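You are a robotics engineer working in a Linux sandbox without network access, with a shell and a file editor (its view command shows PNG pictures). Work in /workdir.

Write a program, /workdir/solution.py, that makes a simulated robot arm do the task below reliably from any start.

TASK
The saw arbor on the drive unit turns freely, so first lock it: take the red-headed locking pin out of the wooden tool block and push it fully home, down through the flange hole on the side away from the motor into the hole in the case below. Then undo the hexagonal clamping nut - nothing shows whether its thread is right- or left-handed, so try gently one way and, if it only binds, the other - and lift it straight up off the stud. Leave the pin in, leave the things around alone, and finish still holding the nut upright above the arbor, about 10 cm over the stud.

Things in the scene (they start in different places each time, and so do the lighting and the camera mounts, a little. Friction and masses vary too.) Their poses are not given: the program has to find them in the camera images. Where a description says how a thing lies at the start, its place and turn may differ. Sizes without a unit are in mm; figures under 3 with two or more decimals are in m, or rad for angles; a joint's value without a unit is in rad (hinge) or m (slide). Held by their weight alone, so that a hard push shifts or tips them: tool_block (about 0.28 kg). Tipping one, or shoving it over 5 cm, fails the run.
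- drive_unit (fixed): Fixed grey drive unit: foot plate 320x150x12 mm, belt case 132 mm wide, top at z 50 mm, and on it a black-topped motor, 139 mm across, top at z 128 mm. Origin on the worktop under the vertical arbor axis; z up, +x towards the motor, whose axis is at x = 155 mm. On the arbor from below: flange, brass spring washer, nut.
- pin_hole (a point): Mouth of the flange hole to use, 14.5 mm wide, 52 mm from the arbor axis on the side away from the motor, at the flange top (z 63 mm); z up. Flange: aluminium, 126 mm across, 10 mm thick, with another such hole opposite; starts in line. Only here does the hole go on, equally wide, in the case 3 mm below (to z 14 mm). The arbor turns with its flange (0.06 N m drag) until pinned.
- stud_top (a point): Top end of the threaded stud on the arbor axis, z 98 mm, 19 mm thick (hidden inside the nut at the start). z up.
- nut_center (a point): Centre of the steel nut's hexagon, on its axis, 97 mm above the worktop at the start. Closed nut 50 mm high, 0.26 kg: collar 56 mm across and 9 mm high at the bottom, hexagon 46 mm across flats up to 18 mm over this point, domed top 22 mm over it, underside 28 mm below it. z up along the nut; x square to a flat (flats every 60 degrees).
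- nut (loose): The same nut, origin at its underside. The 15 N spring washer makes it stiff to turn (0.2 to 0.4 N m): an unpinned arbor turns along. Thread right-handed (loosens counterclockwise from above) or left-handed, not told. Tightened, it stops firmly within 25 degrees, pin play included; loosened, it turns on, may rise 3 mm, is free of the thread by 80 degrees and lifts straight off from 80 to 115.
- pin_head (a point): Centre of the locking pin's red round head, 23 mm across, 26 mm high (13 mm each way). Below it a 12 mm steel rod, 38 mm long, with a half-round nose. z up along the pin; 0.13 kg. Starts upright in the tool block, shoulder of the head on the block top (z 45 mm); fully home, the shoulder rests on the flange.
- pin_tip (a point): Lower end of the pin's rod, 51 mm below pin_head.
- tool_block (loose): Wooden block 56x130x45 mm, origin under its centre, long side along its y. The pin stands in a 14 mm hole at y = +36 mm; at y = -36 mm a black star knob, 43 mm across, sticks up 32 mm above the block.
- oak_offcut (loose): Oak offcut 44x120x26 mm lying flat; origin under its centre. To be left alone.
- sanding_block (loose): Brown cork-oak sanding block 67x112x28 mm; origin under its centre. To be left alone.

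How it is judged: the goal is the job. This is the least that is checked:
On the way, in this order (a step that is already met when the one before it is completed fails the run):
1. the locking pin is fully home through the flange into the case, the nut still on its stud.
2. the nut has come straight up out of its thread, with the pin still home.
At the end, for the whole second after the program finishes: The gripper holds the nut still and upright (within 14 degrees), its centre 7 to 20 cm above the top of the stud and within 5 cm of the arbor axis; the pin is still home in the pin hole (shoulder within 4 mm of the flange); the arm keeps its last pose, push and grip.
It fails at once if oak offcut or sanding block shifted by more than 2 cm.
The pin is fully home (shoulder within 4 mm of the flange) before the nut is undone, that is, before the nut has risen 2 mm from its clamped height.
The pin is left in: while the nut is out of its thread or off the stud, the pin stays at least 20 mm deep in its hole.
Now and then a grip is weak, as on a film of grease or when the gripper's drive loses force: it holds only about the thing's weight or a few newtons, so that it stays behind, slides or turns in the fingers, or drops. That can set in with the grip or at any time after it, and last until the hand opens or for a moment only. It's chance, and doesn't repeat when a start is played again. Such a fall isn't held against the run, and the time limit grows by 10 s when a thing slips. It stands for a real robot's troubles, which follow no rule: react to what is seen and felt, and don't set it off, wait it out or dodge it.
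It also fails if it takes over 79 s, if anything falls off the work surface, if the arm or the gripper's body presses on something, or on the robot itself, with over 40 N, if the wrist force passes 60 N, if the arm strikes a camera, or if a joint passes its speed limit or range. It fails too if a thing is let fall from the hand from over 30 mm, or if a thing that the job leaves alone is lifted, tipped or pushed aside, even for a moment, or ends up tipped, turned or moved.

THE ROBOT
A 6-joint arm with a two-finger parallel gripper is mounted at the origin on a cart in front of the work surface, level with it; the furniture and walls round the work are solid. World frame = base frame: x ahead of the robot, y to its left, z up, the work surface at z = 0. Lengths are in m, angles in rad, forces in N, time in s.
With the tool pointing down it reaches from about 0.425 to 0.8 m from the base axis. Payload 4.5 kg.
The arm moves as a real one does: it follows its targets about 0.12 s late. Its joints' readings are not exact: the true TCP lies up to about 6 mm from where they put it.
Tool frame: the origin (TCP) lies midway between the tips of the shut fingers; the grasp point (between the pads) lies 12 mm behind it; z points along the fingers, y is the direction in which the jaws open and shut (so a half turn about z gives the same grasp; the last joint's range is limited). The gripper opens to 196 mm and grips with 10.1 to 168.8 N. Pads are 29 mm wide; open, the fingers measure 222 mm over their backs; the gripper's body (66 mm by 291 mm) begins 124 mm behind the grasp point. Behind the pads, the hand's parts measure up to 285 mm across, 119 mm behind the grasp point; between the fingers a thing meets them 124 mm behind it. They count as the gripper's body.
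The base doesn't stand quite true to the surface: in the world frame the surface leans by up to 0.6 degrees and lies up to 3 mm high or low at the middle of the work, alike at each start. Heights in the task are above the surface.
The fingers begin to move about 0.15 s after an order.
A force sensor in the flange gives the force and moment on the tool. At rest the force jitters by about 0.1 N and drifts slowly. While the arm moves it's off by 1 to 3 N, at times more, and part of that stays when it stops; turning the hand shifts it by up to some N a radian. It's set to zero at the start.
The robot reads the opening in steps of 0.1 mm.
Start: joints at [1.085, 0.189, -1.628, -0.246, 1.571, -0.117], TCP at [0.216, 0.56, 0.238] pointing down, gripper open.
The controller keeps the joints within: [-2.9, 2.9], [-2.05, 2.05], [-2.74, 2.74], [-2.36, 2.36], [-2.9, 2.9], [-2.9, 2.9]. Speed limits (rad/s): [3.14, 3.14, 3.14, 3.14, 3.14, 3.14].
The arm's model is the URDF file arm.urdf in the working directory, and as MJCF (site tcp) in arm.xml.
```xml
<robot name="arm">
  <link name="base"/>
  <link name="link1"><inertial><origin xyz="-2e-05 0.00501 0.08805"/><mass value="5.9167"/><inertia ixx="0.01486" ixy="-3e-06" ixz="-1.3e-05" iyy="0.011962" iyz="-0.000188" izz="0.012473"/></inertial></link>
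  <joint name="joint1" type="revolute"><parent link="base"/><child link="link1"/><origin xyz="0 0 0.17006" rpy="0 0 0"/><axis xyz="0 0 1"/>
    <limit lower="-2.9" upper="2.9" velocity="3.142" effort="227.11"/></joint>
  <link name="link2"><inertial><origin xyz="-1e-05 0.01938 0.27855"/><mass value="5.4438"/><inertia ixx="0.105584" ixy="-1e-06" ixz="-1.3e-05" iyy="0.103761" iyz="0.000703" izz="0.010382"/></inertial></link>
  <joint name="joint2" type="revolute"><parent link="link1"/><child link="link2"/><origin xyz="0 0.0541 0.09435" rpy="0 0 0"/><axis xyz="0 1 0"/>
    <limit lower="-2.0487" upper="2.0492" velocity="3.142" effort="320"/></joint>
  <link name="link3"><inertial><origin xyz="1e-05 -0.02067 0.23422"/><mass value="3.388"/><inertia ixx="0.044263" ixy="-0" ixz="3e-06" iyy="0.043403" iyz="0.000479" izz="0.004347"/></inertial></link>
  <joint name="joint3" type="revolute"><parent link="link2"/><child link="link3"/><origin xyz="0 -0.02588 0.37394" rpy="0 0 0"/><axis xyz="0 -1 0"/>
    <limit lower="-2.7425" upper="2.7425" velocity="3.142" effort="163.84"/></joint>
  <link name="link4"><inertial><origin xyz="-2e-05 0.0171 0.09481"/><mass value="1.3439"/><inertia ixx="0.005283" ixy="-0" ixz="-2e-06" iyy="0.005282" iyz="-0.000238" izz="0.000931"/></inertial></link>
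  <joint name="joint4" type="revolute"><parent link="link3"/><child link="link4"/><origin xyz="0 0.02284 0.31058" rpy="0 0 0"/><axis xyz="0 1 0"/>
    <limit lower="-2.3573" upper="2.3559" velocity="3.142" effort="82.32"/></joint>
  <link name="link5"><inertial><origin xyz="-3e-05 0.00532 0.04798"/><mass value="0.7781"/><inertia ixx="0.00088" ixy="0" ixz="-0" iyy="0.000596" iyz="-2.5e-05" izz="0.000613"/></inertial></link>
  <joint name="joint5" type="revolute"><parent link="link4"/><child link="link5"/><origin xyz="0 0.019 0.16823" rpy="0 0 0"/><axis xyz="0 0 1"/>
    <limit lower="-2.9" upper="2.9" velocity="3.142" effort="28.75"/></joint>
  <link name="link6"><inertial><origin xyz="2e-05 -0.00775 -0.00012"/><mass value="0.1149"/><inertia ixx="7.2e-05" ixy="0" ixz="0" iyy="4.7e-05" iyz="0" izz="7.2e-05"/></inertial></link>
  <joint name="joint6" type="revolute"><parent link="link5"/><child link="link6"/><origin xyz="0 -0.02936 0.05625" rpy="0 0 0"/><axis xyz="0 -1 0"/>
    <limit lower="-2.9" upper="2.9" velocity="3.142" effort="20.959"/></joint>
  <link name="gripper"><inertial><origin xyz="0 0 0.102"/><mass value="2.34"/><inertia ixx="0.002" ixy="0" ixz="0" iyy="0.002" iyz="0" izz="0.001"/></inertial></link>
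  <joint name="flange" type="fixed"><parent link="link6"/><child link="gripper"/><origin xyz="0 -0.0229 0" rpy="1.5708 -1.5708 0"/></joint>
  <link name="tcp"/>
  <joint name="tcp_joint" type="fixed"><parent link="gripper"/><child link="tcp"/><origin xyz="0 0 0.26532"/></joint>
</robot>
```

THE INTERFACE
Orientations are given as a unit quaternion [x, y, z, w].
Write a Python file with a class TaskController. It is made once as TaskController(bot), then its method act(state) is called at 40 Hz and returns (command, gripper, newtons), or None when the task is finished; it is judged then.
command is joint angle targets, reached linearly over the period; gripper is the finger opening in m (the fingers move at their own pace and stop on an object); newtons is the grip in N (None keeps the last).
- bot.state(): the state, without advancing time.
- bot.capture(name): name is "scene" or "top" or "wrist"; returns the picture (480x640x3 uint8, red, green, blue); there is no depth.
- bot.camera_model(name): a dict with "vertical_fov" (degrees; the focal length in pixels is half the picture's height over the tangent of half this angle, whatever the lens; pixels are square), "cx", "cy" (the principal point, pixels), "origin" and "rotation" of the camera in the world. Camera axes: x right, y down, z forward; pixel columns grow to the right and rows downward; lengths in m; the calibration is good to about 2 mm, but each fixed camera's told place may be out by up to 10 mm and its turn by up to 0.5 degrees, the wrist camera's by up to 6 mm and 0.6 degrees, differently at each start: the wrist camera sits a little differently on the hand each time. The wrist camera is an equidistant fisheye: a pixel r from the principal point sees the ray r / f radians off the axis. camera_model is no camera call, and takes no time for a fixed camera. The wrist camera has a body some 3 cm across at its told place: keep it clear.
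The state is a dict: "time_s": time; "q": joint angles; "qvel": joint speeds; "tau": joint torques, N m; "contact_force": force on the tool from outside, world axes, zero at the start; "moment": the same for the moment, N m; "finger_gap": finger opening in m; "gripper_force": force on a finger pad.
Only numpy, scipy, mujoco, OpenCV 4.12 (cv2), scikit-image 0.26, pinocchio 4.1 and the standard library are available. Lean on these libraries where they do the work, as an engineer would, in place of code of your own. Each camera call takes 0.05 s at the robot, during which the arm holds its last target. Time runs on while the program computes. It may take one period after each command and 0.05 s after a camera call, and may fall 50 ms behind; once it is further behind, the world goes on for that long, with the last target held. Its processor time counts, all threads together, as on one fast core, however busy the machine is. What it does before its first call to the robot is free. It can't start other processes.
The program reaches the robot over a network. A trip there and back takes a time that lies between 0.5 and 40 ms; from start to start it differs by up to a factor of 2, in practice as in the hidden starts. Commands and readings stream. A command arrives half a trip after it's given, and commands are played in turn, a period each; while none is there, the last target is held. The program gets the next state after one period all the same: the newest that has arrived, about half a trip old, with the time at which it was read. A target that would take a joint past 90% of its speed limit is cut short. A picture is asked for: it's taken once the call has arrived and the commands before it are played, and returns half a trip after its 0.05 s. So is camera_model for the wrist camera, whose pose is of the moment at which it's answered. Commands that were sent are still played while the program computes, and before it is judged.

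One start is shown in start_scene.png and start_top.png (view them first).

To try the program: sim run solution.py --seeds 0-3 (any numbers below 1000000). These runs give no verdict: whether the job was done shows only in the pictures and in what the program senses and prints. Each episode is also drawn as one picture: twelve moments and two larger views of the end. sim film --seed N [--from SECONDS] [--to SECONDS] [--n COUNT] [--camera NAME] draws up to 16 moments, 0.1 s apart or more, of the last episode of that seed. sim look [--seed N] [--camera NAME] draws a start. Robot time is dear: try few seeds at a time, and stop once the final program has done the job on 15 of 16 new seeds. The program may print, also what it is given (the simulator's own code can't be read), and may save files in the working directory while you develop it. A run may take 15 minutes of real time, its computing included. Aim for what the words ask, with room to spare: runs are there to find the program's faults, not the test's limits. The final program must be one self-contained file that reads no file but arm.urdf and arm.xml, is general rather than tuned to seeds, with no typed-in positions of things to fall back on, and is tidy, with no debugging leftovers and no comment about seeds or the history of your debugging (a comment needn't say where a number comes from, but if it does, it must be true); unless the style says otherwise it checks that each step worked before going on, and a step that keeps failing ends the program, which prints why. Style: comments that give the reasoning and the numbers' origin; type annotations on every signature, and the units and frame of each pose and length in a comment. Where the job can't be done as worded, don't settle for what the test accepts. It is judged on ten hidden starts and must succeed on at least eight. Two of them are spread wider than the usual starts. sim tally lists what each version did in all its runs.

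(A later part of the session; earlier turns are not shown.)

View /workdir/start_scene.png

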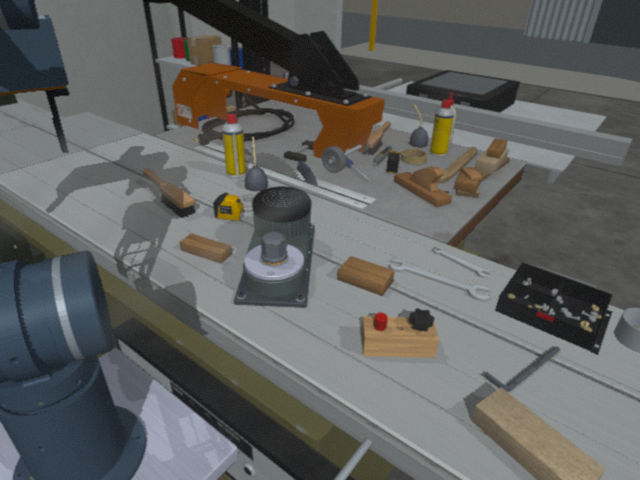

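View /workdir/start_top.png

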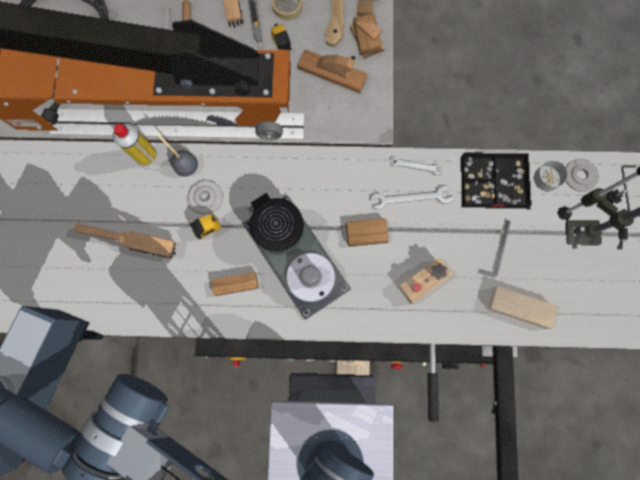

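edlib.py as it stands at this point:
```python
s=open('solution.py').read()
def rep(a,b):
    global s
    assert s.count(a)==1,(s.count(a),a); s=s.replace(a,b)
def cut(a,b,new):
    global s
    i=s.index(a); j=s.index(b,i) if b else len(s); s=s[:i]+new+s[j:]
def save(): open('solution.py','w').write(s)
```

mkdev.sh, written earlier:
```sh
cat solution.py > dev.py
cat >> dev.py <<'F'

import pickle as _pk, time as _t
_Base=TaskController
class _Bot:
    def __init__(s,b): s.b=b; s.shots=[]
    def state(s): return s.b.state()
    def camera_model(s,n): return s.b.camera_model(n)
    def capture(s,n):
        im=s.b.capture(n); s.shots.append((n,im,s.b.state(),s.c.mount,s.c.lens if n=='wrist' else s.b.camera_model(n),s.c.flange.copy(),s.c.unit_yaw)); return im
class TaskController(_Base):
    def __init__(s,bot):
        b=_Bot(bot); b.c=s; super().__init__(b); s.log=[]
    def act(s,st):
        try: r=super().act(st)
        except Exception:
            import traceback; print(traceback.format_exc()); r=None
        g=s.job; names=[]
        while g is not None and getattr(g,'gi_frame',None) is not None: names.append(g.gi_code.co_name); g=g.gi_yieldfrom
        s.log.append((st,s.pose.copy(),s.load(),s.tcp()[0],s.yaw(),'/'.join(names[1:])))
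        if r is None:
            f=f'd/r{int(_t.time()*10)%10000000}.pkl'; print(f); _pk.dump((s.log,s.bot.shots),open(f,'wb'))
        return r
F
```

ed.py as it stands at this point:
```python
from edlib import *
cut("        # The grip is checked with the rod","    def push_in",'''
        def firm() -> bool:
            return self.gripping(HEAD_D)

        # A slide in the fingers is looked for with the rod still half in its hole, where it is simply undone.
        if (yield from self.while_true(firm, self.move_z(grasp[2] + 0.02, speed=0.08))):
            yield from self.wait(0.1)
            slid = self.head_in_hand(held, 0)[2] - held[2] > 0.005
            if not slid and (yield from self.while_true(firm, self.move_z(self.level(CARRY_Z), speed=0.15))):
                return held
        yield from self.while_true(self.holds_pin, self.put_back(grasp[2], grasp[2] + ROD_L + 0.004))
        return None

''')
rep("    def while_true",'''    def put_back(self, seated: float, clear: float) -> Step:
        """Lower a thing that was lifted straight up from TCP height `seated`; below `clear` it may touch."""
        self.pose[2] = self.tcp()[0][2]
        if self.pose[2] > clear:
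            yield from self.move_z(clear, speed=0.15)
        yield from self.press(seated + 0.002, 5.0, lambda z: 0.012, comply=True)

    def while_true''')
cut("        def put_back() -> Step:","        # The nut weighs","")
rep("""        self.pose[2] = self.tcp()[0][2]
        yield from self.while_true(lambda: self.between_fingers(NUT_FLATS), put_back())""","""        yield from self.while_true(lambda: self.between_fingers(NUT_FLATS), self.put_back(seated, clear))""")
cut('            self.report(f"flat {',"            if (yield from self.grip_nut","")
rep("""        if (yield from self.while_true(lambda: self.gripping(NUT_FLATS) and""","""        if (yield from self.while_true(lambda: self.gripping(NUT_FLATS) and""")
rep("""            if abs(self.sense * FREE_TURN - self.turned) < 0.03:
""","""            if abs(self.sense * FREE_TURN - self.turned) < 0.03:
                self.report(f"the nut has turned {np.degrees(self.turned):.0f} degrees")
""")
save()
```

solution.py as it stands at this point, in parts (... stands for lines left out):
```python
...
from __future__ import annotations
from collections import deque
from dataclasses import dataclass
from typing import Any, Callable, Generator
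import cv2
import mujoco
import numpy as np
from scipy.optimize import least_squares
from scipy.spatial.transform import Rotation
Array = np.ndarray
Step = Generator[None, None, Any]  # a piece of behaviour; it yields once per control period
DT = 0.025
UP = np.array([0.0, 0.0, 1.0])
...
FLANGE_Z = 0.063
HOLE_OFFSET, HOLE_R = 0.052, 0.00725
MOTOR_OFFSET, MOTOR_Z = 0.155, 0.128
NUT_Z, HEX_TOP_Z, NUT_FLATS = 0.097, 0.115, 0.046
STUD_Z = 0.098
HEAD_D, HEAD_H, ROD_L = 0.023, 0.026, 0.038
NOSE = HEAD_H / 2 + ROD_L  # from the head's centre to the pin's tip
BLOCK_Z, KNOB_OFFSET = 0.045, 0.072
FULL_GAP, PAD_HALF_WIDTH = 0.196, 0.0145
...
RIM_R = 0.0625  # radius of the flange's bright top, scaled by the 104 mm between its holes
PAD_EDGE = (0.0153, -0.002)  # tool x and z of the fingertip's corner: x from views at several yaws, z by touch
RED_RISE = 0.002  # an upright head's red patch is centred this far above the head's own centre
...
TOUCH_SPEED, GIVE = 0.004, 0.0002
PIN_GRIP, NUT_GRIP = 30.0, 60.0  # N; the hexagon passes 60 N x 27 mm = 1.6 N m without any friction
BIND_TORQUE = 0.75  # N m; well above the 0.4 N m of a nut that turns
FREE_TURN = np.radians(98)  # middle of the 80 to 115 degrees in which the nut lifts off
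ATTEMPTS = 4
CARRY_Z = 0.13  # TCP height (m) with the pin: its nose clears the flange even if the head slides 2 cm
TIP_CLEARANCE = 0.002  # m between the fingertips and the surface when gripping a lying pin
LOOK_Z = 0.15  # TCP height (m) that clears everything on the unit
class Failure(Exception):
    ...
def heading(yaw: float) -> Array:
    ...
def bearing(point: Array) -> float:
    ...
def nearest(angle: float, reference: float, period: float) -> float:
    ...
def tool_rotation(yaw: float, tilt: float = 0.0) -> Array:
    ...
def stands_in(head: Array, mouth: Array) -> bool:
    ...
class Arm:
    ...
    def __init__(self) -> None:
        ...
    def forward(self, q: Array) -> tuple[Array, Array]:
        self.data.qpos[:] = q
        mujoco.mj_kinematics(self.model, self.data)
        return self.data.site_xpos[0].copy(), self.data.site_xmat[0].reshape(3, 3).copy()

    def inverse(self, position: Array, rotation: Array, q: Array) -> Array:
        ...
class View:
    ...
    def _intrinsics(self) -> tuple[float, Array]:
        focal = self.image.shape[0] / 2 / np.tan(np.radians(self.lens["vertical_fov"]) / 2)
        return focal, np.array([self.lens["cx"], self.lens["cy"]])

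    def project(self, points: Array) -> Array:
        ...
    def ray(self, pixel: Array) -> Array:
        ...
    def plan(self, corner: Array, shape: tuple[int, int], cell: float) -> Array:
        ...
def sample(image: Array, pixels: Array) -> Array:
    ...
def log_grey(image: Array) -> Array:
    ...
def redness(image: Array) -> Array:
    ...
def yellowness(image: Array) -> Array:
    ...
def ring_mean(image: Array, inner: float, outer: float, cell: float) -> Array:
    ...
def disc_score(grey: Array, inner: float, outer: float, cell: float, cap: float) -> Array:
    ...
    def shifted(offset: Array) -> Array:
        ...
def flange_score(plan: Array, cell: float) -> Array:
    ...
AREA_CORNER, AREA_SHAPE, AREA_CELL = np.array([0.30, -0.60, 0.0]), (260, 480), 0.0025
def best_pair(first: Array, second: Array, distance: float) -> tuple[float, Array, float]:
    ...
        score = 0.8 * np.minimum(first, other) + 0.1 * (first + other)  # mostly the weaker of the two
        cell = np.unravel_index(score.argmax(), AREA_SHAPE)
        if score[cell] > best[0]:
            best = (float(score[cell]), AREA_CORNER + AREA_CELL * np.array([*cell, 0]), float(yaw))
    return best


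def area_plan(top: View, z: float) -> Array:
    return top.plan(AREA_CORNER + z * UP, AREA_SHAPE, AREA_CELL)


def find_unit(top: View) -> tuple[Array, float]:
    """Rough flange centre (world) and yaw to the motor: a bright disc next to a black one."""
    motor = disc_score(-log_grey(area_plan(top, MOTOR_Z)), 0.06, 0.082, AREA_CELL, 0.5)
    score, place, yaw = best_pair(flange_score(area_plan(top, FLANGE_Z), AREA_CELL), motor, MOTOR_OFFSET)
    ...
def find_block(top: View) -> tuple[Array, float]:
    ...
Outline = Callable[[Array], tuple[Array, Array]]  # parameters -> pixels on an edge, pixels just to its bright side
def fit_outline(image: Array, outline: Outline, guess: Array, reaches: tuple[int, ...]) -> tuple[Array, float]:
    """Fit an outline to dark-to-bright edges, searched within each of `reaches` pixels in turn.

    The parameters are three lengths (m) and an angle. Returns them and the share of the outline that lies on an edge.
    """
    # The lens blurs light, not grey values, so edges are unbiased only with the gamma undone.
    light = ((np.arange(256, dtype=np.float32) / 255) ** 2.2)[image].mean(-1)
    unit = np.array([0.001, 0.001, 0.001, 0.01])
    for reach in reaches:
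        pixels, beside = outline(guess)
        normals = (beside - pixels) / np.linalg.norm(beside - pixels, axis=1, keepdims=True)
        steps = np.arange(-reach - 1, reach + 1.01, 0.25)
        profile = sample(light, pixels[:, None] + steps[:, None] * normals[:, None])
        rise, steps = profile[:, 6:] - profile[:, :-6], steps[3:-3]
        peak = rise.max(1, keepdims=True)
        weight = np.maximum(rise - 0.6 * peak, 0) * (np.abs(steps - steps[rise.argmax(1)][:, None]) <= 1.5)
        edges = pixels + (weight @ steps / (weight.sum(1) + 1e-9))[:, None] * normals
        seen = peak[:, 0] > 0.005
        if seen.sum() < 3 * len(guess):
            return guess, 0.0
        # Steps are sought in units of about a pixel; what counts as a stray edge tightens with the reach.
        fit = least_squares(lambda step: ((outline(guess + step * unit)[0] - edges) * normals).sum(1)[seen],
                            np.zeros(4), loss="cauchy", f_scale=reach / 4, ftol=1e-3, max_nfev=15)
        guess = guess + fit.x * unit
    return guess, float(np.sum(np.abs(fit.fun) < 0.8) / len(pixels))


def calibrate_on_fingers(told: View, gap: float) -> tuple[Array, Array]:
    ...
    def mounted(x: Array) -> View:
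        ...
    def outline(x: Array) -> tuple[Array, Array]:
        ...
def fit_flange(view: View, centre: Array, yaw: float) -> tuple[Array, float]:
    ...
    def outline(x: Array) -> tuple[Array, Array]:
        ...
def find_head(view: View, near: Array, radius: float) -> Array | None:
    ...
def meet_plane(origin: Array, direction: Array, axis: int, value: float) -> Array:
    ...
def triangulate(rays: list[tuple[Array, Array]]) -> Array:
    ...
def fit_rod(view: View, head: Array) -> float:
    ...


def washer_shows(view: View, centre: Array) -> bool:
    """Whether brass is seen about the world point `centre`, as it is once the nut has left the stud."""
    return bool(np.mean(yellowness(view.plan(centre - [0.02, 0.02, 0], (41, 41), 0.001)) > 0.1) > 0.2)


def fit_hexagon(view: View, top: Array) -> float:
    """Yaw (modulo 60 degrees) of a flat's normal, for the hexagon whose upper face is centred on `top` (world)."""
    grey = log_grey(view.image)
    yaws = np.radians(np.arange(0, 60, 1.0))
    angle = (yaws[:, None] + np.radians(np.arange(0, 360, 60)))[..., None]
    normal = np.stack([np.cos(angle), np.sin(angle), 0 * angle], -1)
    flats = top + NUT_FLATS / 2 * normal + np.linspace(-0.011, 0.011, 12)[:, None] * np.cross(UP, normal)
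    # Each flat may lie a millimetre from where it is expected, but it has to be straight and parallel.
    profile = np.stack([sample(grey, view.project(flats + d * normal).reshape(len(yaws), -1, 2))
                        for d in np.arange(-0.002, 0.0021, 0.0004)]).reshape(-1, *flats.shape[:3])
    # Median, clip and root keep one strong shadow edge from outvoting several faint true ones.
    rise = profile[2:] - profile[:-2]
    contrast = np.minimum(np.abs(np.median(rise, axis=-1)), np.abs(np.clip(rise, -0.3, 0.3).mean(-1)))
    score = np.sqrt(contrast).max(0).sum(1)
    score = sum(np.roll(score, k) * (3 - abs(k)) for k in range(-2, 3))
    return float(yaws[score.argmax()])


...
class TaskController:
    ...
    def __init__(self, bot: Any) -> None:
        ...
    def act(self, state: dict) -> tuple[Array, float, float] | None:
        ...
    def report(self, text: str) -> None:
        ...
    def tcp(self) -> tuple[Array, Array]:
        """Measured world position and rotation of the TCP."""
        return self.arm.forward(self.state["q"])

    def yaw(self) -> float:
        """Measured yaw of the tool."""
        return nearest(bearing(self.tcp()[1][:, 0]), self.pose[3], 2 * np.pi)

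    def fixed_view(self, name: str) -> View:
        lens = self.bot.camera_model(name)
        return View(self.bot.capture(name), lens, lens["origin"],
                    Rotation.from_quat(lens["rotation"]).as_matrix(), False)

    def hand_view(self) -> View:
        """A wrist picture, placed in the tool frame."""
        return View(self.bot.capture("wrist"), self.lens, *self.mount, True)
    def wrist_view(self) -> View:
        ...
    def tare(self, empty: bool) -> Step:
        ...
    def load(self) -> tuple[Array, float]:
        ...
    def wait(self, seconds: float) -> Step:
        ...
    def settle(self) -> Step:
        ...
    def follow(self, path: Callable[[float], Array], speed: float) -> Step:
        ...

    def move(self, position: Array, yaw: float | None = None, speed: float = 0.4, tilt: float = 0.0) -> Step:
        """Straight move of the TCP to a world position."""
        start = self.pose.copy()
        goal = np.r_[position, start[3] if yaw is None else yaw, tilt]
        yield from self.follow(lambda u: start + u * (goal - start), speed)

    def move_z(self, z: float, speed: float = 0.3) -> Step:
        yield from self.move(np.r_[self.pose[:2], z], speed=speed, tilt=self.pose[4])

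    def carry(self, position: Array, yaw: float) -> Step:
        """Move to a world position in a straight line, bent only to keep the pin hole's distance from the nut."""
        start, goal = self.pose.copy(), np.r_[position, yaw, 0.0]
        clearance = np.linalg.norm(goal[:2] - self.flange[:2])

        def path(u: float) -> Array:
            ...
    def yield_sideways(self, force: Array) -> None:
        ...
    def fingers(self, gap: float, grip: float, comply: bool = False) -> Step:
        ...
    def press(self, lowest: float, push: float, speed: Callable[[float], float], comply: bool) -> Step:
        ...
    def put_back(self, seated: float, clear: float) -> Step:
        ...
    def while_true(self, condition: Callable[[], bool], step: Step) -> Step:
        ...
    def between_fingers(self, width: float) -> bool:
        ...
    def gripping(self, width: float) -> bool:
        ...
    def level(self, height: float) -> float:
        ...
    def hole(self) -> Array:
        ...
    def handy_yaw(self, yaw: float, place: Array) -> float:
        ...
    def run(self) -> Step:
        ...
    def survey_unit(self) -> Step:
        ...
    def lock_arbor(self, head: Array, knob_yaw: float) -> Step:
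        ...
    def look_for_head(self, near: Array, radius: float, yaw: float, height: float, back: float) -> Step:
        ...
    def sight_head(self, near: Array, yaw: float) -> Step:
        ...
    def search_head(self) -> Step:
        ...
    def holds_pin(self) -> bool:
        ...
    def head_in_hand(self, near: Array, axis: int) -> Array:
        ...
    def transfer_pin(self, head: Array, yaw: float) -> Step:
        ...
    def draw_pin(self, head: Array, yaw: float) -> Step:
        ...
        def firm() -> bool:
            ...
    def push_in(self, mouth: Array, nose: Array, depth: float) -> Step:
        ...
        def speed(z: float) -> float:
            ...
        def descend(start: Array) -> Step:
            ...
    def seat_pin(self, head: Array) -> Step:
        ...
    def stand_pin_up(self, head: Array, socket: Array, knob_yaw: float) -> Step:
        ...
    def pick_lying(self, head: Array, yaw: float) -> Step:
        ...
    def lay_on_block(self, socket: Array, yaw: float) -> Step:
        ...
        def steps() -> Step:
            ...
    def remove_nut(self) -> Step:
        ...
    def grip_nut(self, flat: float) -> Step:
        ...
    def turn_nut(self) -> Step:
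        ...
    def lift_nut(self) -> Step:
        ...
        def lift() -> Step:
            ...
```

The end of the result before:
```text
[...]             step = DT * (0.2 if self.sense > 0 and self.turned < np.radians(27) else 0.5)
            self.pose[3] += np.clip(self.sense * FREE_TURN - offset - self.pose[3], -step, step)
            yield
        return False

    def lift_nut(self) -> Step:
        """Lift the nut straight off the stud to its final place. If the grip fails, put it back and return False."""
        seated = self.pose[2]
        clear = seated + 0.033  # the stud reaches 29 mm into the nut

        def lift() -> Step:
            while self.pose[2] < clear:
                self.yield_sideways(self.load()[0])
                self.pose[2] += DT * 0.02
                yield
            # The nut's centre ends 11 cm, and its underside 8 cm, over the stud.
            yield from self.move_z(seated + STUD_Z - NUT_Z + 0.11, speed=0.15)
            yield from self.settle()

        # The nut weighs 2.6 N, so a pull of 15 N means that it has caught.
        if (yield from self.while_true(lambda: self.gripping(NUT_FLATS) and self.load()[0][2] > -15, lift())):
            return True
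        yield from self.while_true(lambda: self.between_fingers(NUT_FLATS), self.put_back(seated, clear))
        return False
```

```bash
cd /workdir; cat > ed.py <<'E'
from edlib import *
rep("def fit_hexagon(",'''def nut_slide(before: View, after: View) -> float:
    """How far (m) the held nut slid along the fingers between two pictures placed in the tool frame."""
    corner = np.array([-0.008, -0.015, -0.02])  # of a 3 cm square on the nut's top, between the fingers
    first, second = (cv2.GaussianBlur(log_grey(view.plan(corner, (30, 30), 0.001)), (0, 0), 1.5)
                     for view in (before, after))
    slope = np.gradient(first + second, 0.001, axis=0) / 2
    shift = np.sum((first - second) * slope) / np.sum(slope ** 2)
    # The camera looks in at a slant, so a slide along z shows as a smaller shift along x.
    sight = corner + [0.015, 0.015, 0] - before.origin
    return float(shift * abs(sight[2] / sight[0]))


def fit_hexagon(''')
cut("        # The nut weighs","        yield from self.while_true(lambda: self.between_fingers(NUT_FLATS)",'''        def firm() -> bool:
            """The nut weighs 2.6 N, so a pull of 15 N means that it has caught."""
            return self.gripping(NUT_FLATS) and self.load()[0][2] > -15

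        if (yield from self.while_true(firm, lift())):
            # A greasy grip feels the same as a good one, but the nut would be seen to creep.
            before = self.hand_view()
            if (yield from self.while_true(firm, self.wait(0.3))) and nut_slide(before, self.hand_view()) < 0.0015:
                return True
''')
rep("The lens blurs light, not grey values, so edges are unbiased only with the gamma undone.","In the picture's grey values bright parts bleed into dark ones; undoing the gamma removes that bias.")
rep("""        self.data.qpos[:] = q
""","""        \"\"\"World position (m) and rotation of the TCP at joint angles `q`.\"\"\"
        self.data.qpos[:] = q
""")
rep("""def area_plan(top: View, z: float) -> Array:
""","""def area_plan(top: View, z: float) -> Array:
    \"\"\"The reachable area as the top camera shows it at world height `z` (m).\"\"\"
""")
rep("""        focal = self.image""","""        \"\"\"Focal length and principal point, in pixels.\"\"\"
        focal = self.image""")
rep("""    def move_z(self, z: float, speed: float = 0.3) -> Step:
""","""    def move_z(self, z: float, speed: float = 0.3) -> Step:
        \"\"\"Straight up or down to world height `z` (m).\"\"\"
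""")
rep("""    def fixed_view(self, name: str) -> View:
""","""    def fixed_view(self, name: str) -> View:
        \"\"\"A fixed camera's picture, placed in the world.\"\"\"
""")
save()
E
python3 ed.py; cat >> mkdev.sh <<'E'
cat >> dev.py <<'F'
_ns=nut_slide
def nut_slide(a,b):
    r=_ns(a,b); print(f'slide {r*1000:.2f} mm'); return r
_fo=fit_outline
def fit_outline(*a):
    r=_fo(*a)
    if r[1]<.85: print('share',len(a[3]),round(r[1],2))
    return r
F
E
sh mkdev.sh; sim run dev.py --seeds 20; sim run dev.py --seeds 111;  sim run dev.py --seeds 141; sim run dev.py --seeds 101; sim run dev.py --seeds 166
```

```text
seed 20: ran (34.08 s, 0.09 s of it while the program computed)
  peaks (forces smoothed over 0.04 s; joint_speed as a share of its limit): {'wrist_N': 7.6, 'joint_speed': 0.67}
  printed:
      3.4 s  flange at [0.5432 0.0935 0.0591] m, yaw 25.1 degrees
     16.8 s  the rod went 36.8 mm into the hole
     21.2 s  the pin's shoulder is 0.0 mm above the flange
     29.6 s  the nut has turned 97 degrees
    slide -0.05 mm
     32.7 s  done: the pin is home and the nut is held above the stud
    d/r2200146.pkl
seed 20 drawn, picture: /workdir/pics/film_29_20.png
1 run
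seed 111: ran (43.14 s, 0.09 s of it while the program computed)
  peaks (forces smoothed over 0.04 s; joint_speed as a share of its limit): {'wrist_N': 8.06, 'joint_speed': 0.53}
  printed:
      3.3 s  flange at [0.4703 0.0967 0.0595] m, yaw 30.1 degrees
      8.5 s  the pin has slipped or is not where it should be; looking for it
     12.8 s  the pin's head is at [ 0.4948 -0.2618  0.0543] m
     25.7 s  the rod went 36.0 mm into the hole
     30.4 s  the pin's shoulder is -0.2 mm above the flange
     38.6 s  the nut has turned 97 degrees
    slide -0.19 mm
     41.8 s  done: the pin is home and the nut is held above the stud
    d/r2200683.pkl
seed 111 drawn, picture: /workdir/pics/film_30_111.png
1 run
seed 141: ran (34.83 s, 0.09 s of it while the program computed)
  peaks (forces smoothed over 0.04 s; joint_speed as a share of its limit): {'wrist_N': 8.06, 'joint_speed': 0.43}
  printed:
      3.1 s  flange at [0.5118 0.1507 0.0595] m, yaw 14.4 degrees
     17.1 s  the rod went 37.7 mm into the hole
     21.3 s  the pin's shoulder is 0.0 mm above the flange
     26.3 s  the nut binds after 17 degrees
     30.4 s  the nut has turned -96 degrees
    slide -0.56 mm
     33.5 s  done: the pin is home and the nut is held above the stud
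    d/r2201100.pkl
seed 141 drawn, picture: /workdir/pics/film_31_141.png
1 run
seed 101: ran (33.62 s, 0.1 s of it while the program computed)
  peaks (forces smoothed over 0.04 s; joint_speed as a share of its limit): {'wrist_N': 7.54, 'joint_speed': 0.46}
  printed:
      3.7 s  flange at [ 0.5617 -0.0293  0.0578] m, yaw 28.3 degrees
     16.1 s  the rod went 37.7 mm into the hole
     20.1 s  the pin's shoulder is 0.7 mm above the flange
     25.0 s  the nut binds after 17 degrees
     29.1 s  the nut has turned -97 degrees
    slide -0.11 mm
     32.3 s  done: the pin is home and the nut is held above the stud
    d/r2201524.pkl
seed 101 drawn, picture: /workdir/pics/film_32_101.png
1 run
seed 166: ran (34.61 s, 0.09 s of it while the program computed)
  peaks (forces smoothed over 0.04 s; joint_speed as a share of its limit): {'wrist_N': 7.93, 'joint_speed': 0.47}
  printed:
      3.5 s  flange at [0.5107 0.0132 0.059 ] m, yaw 15.7 degrees
     17.2 s  the rod went 36.1 mm into the hole
     21.8 s  the pin's shoulder is -0.1 mm above the flange
     30.1 s  the nut has turned 97 degrees
    slide 0.06 mm
     33.2 s  done: the pin is home and the nut is held above the stud
    d/r2201918.pkl
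seed 166 drawn, picture: /workdir/pics/film_33_166.png
1 run
```

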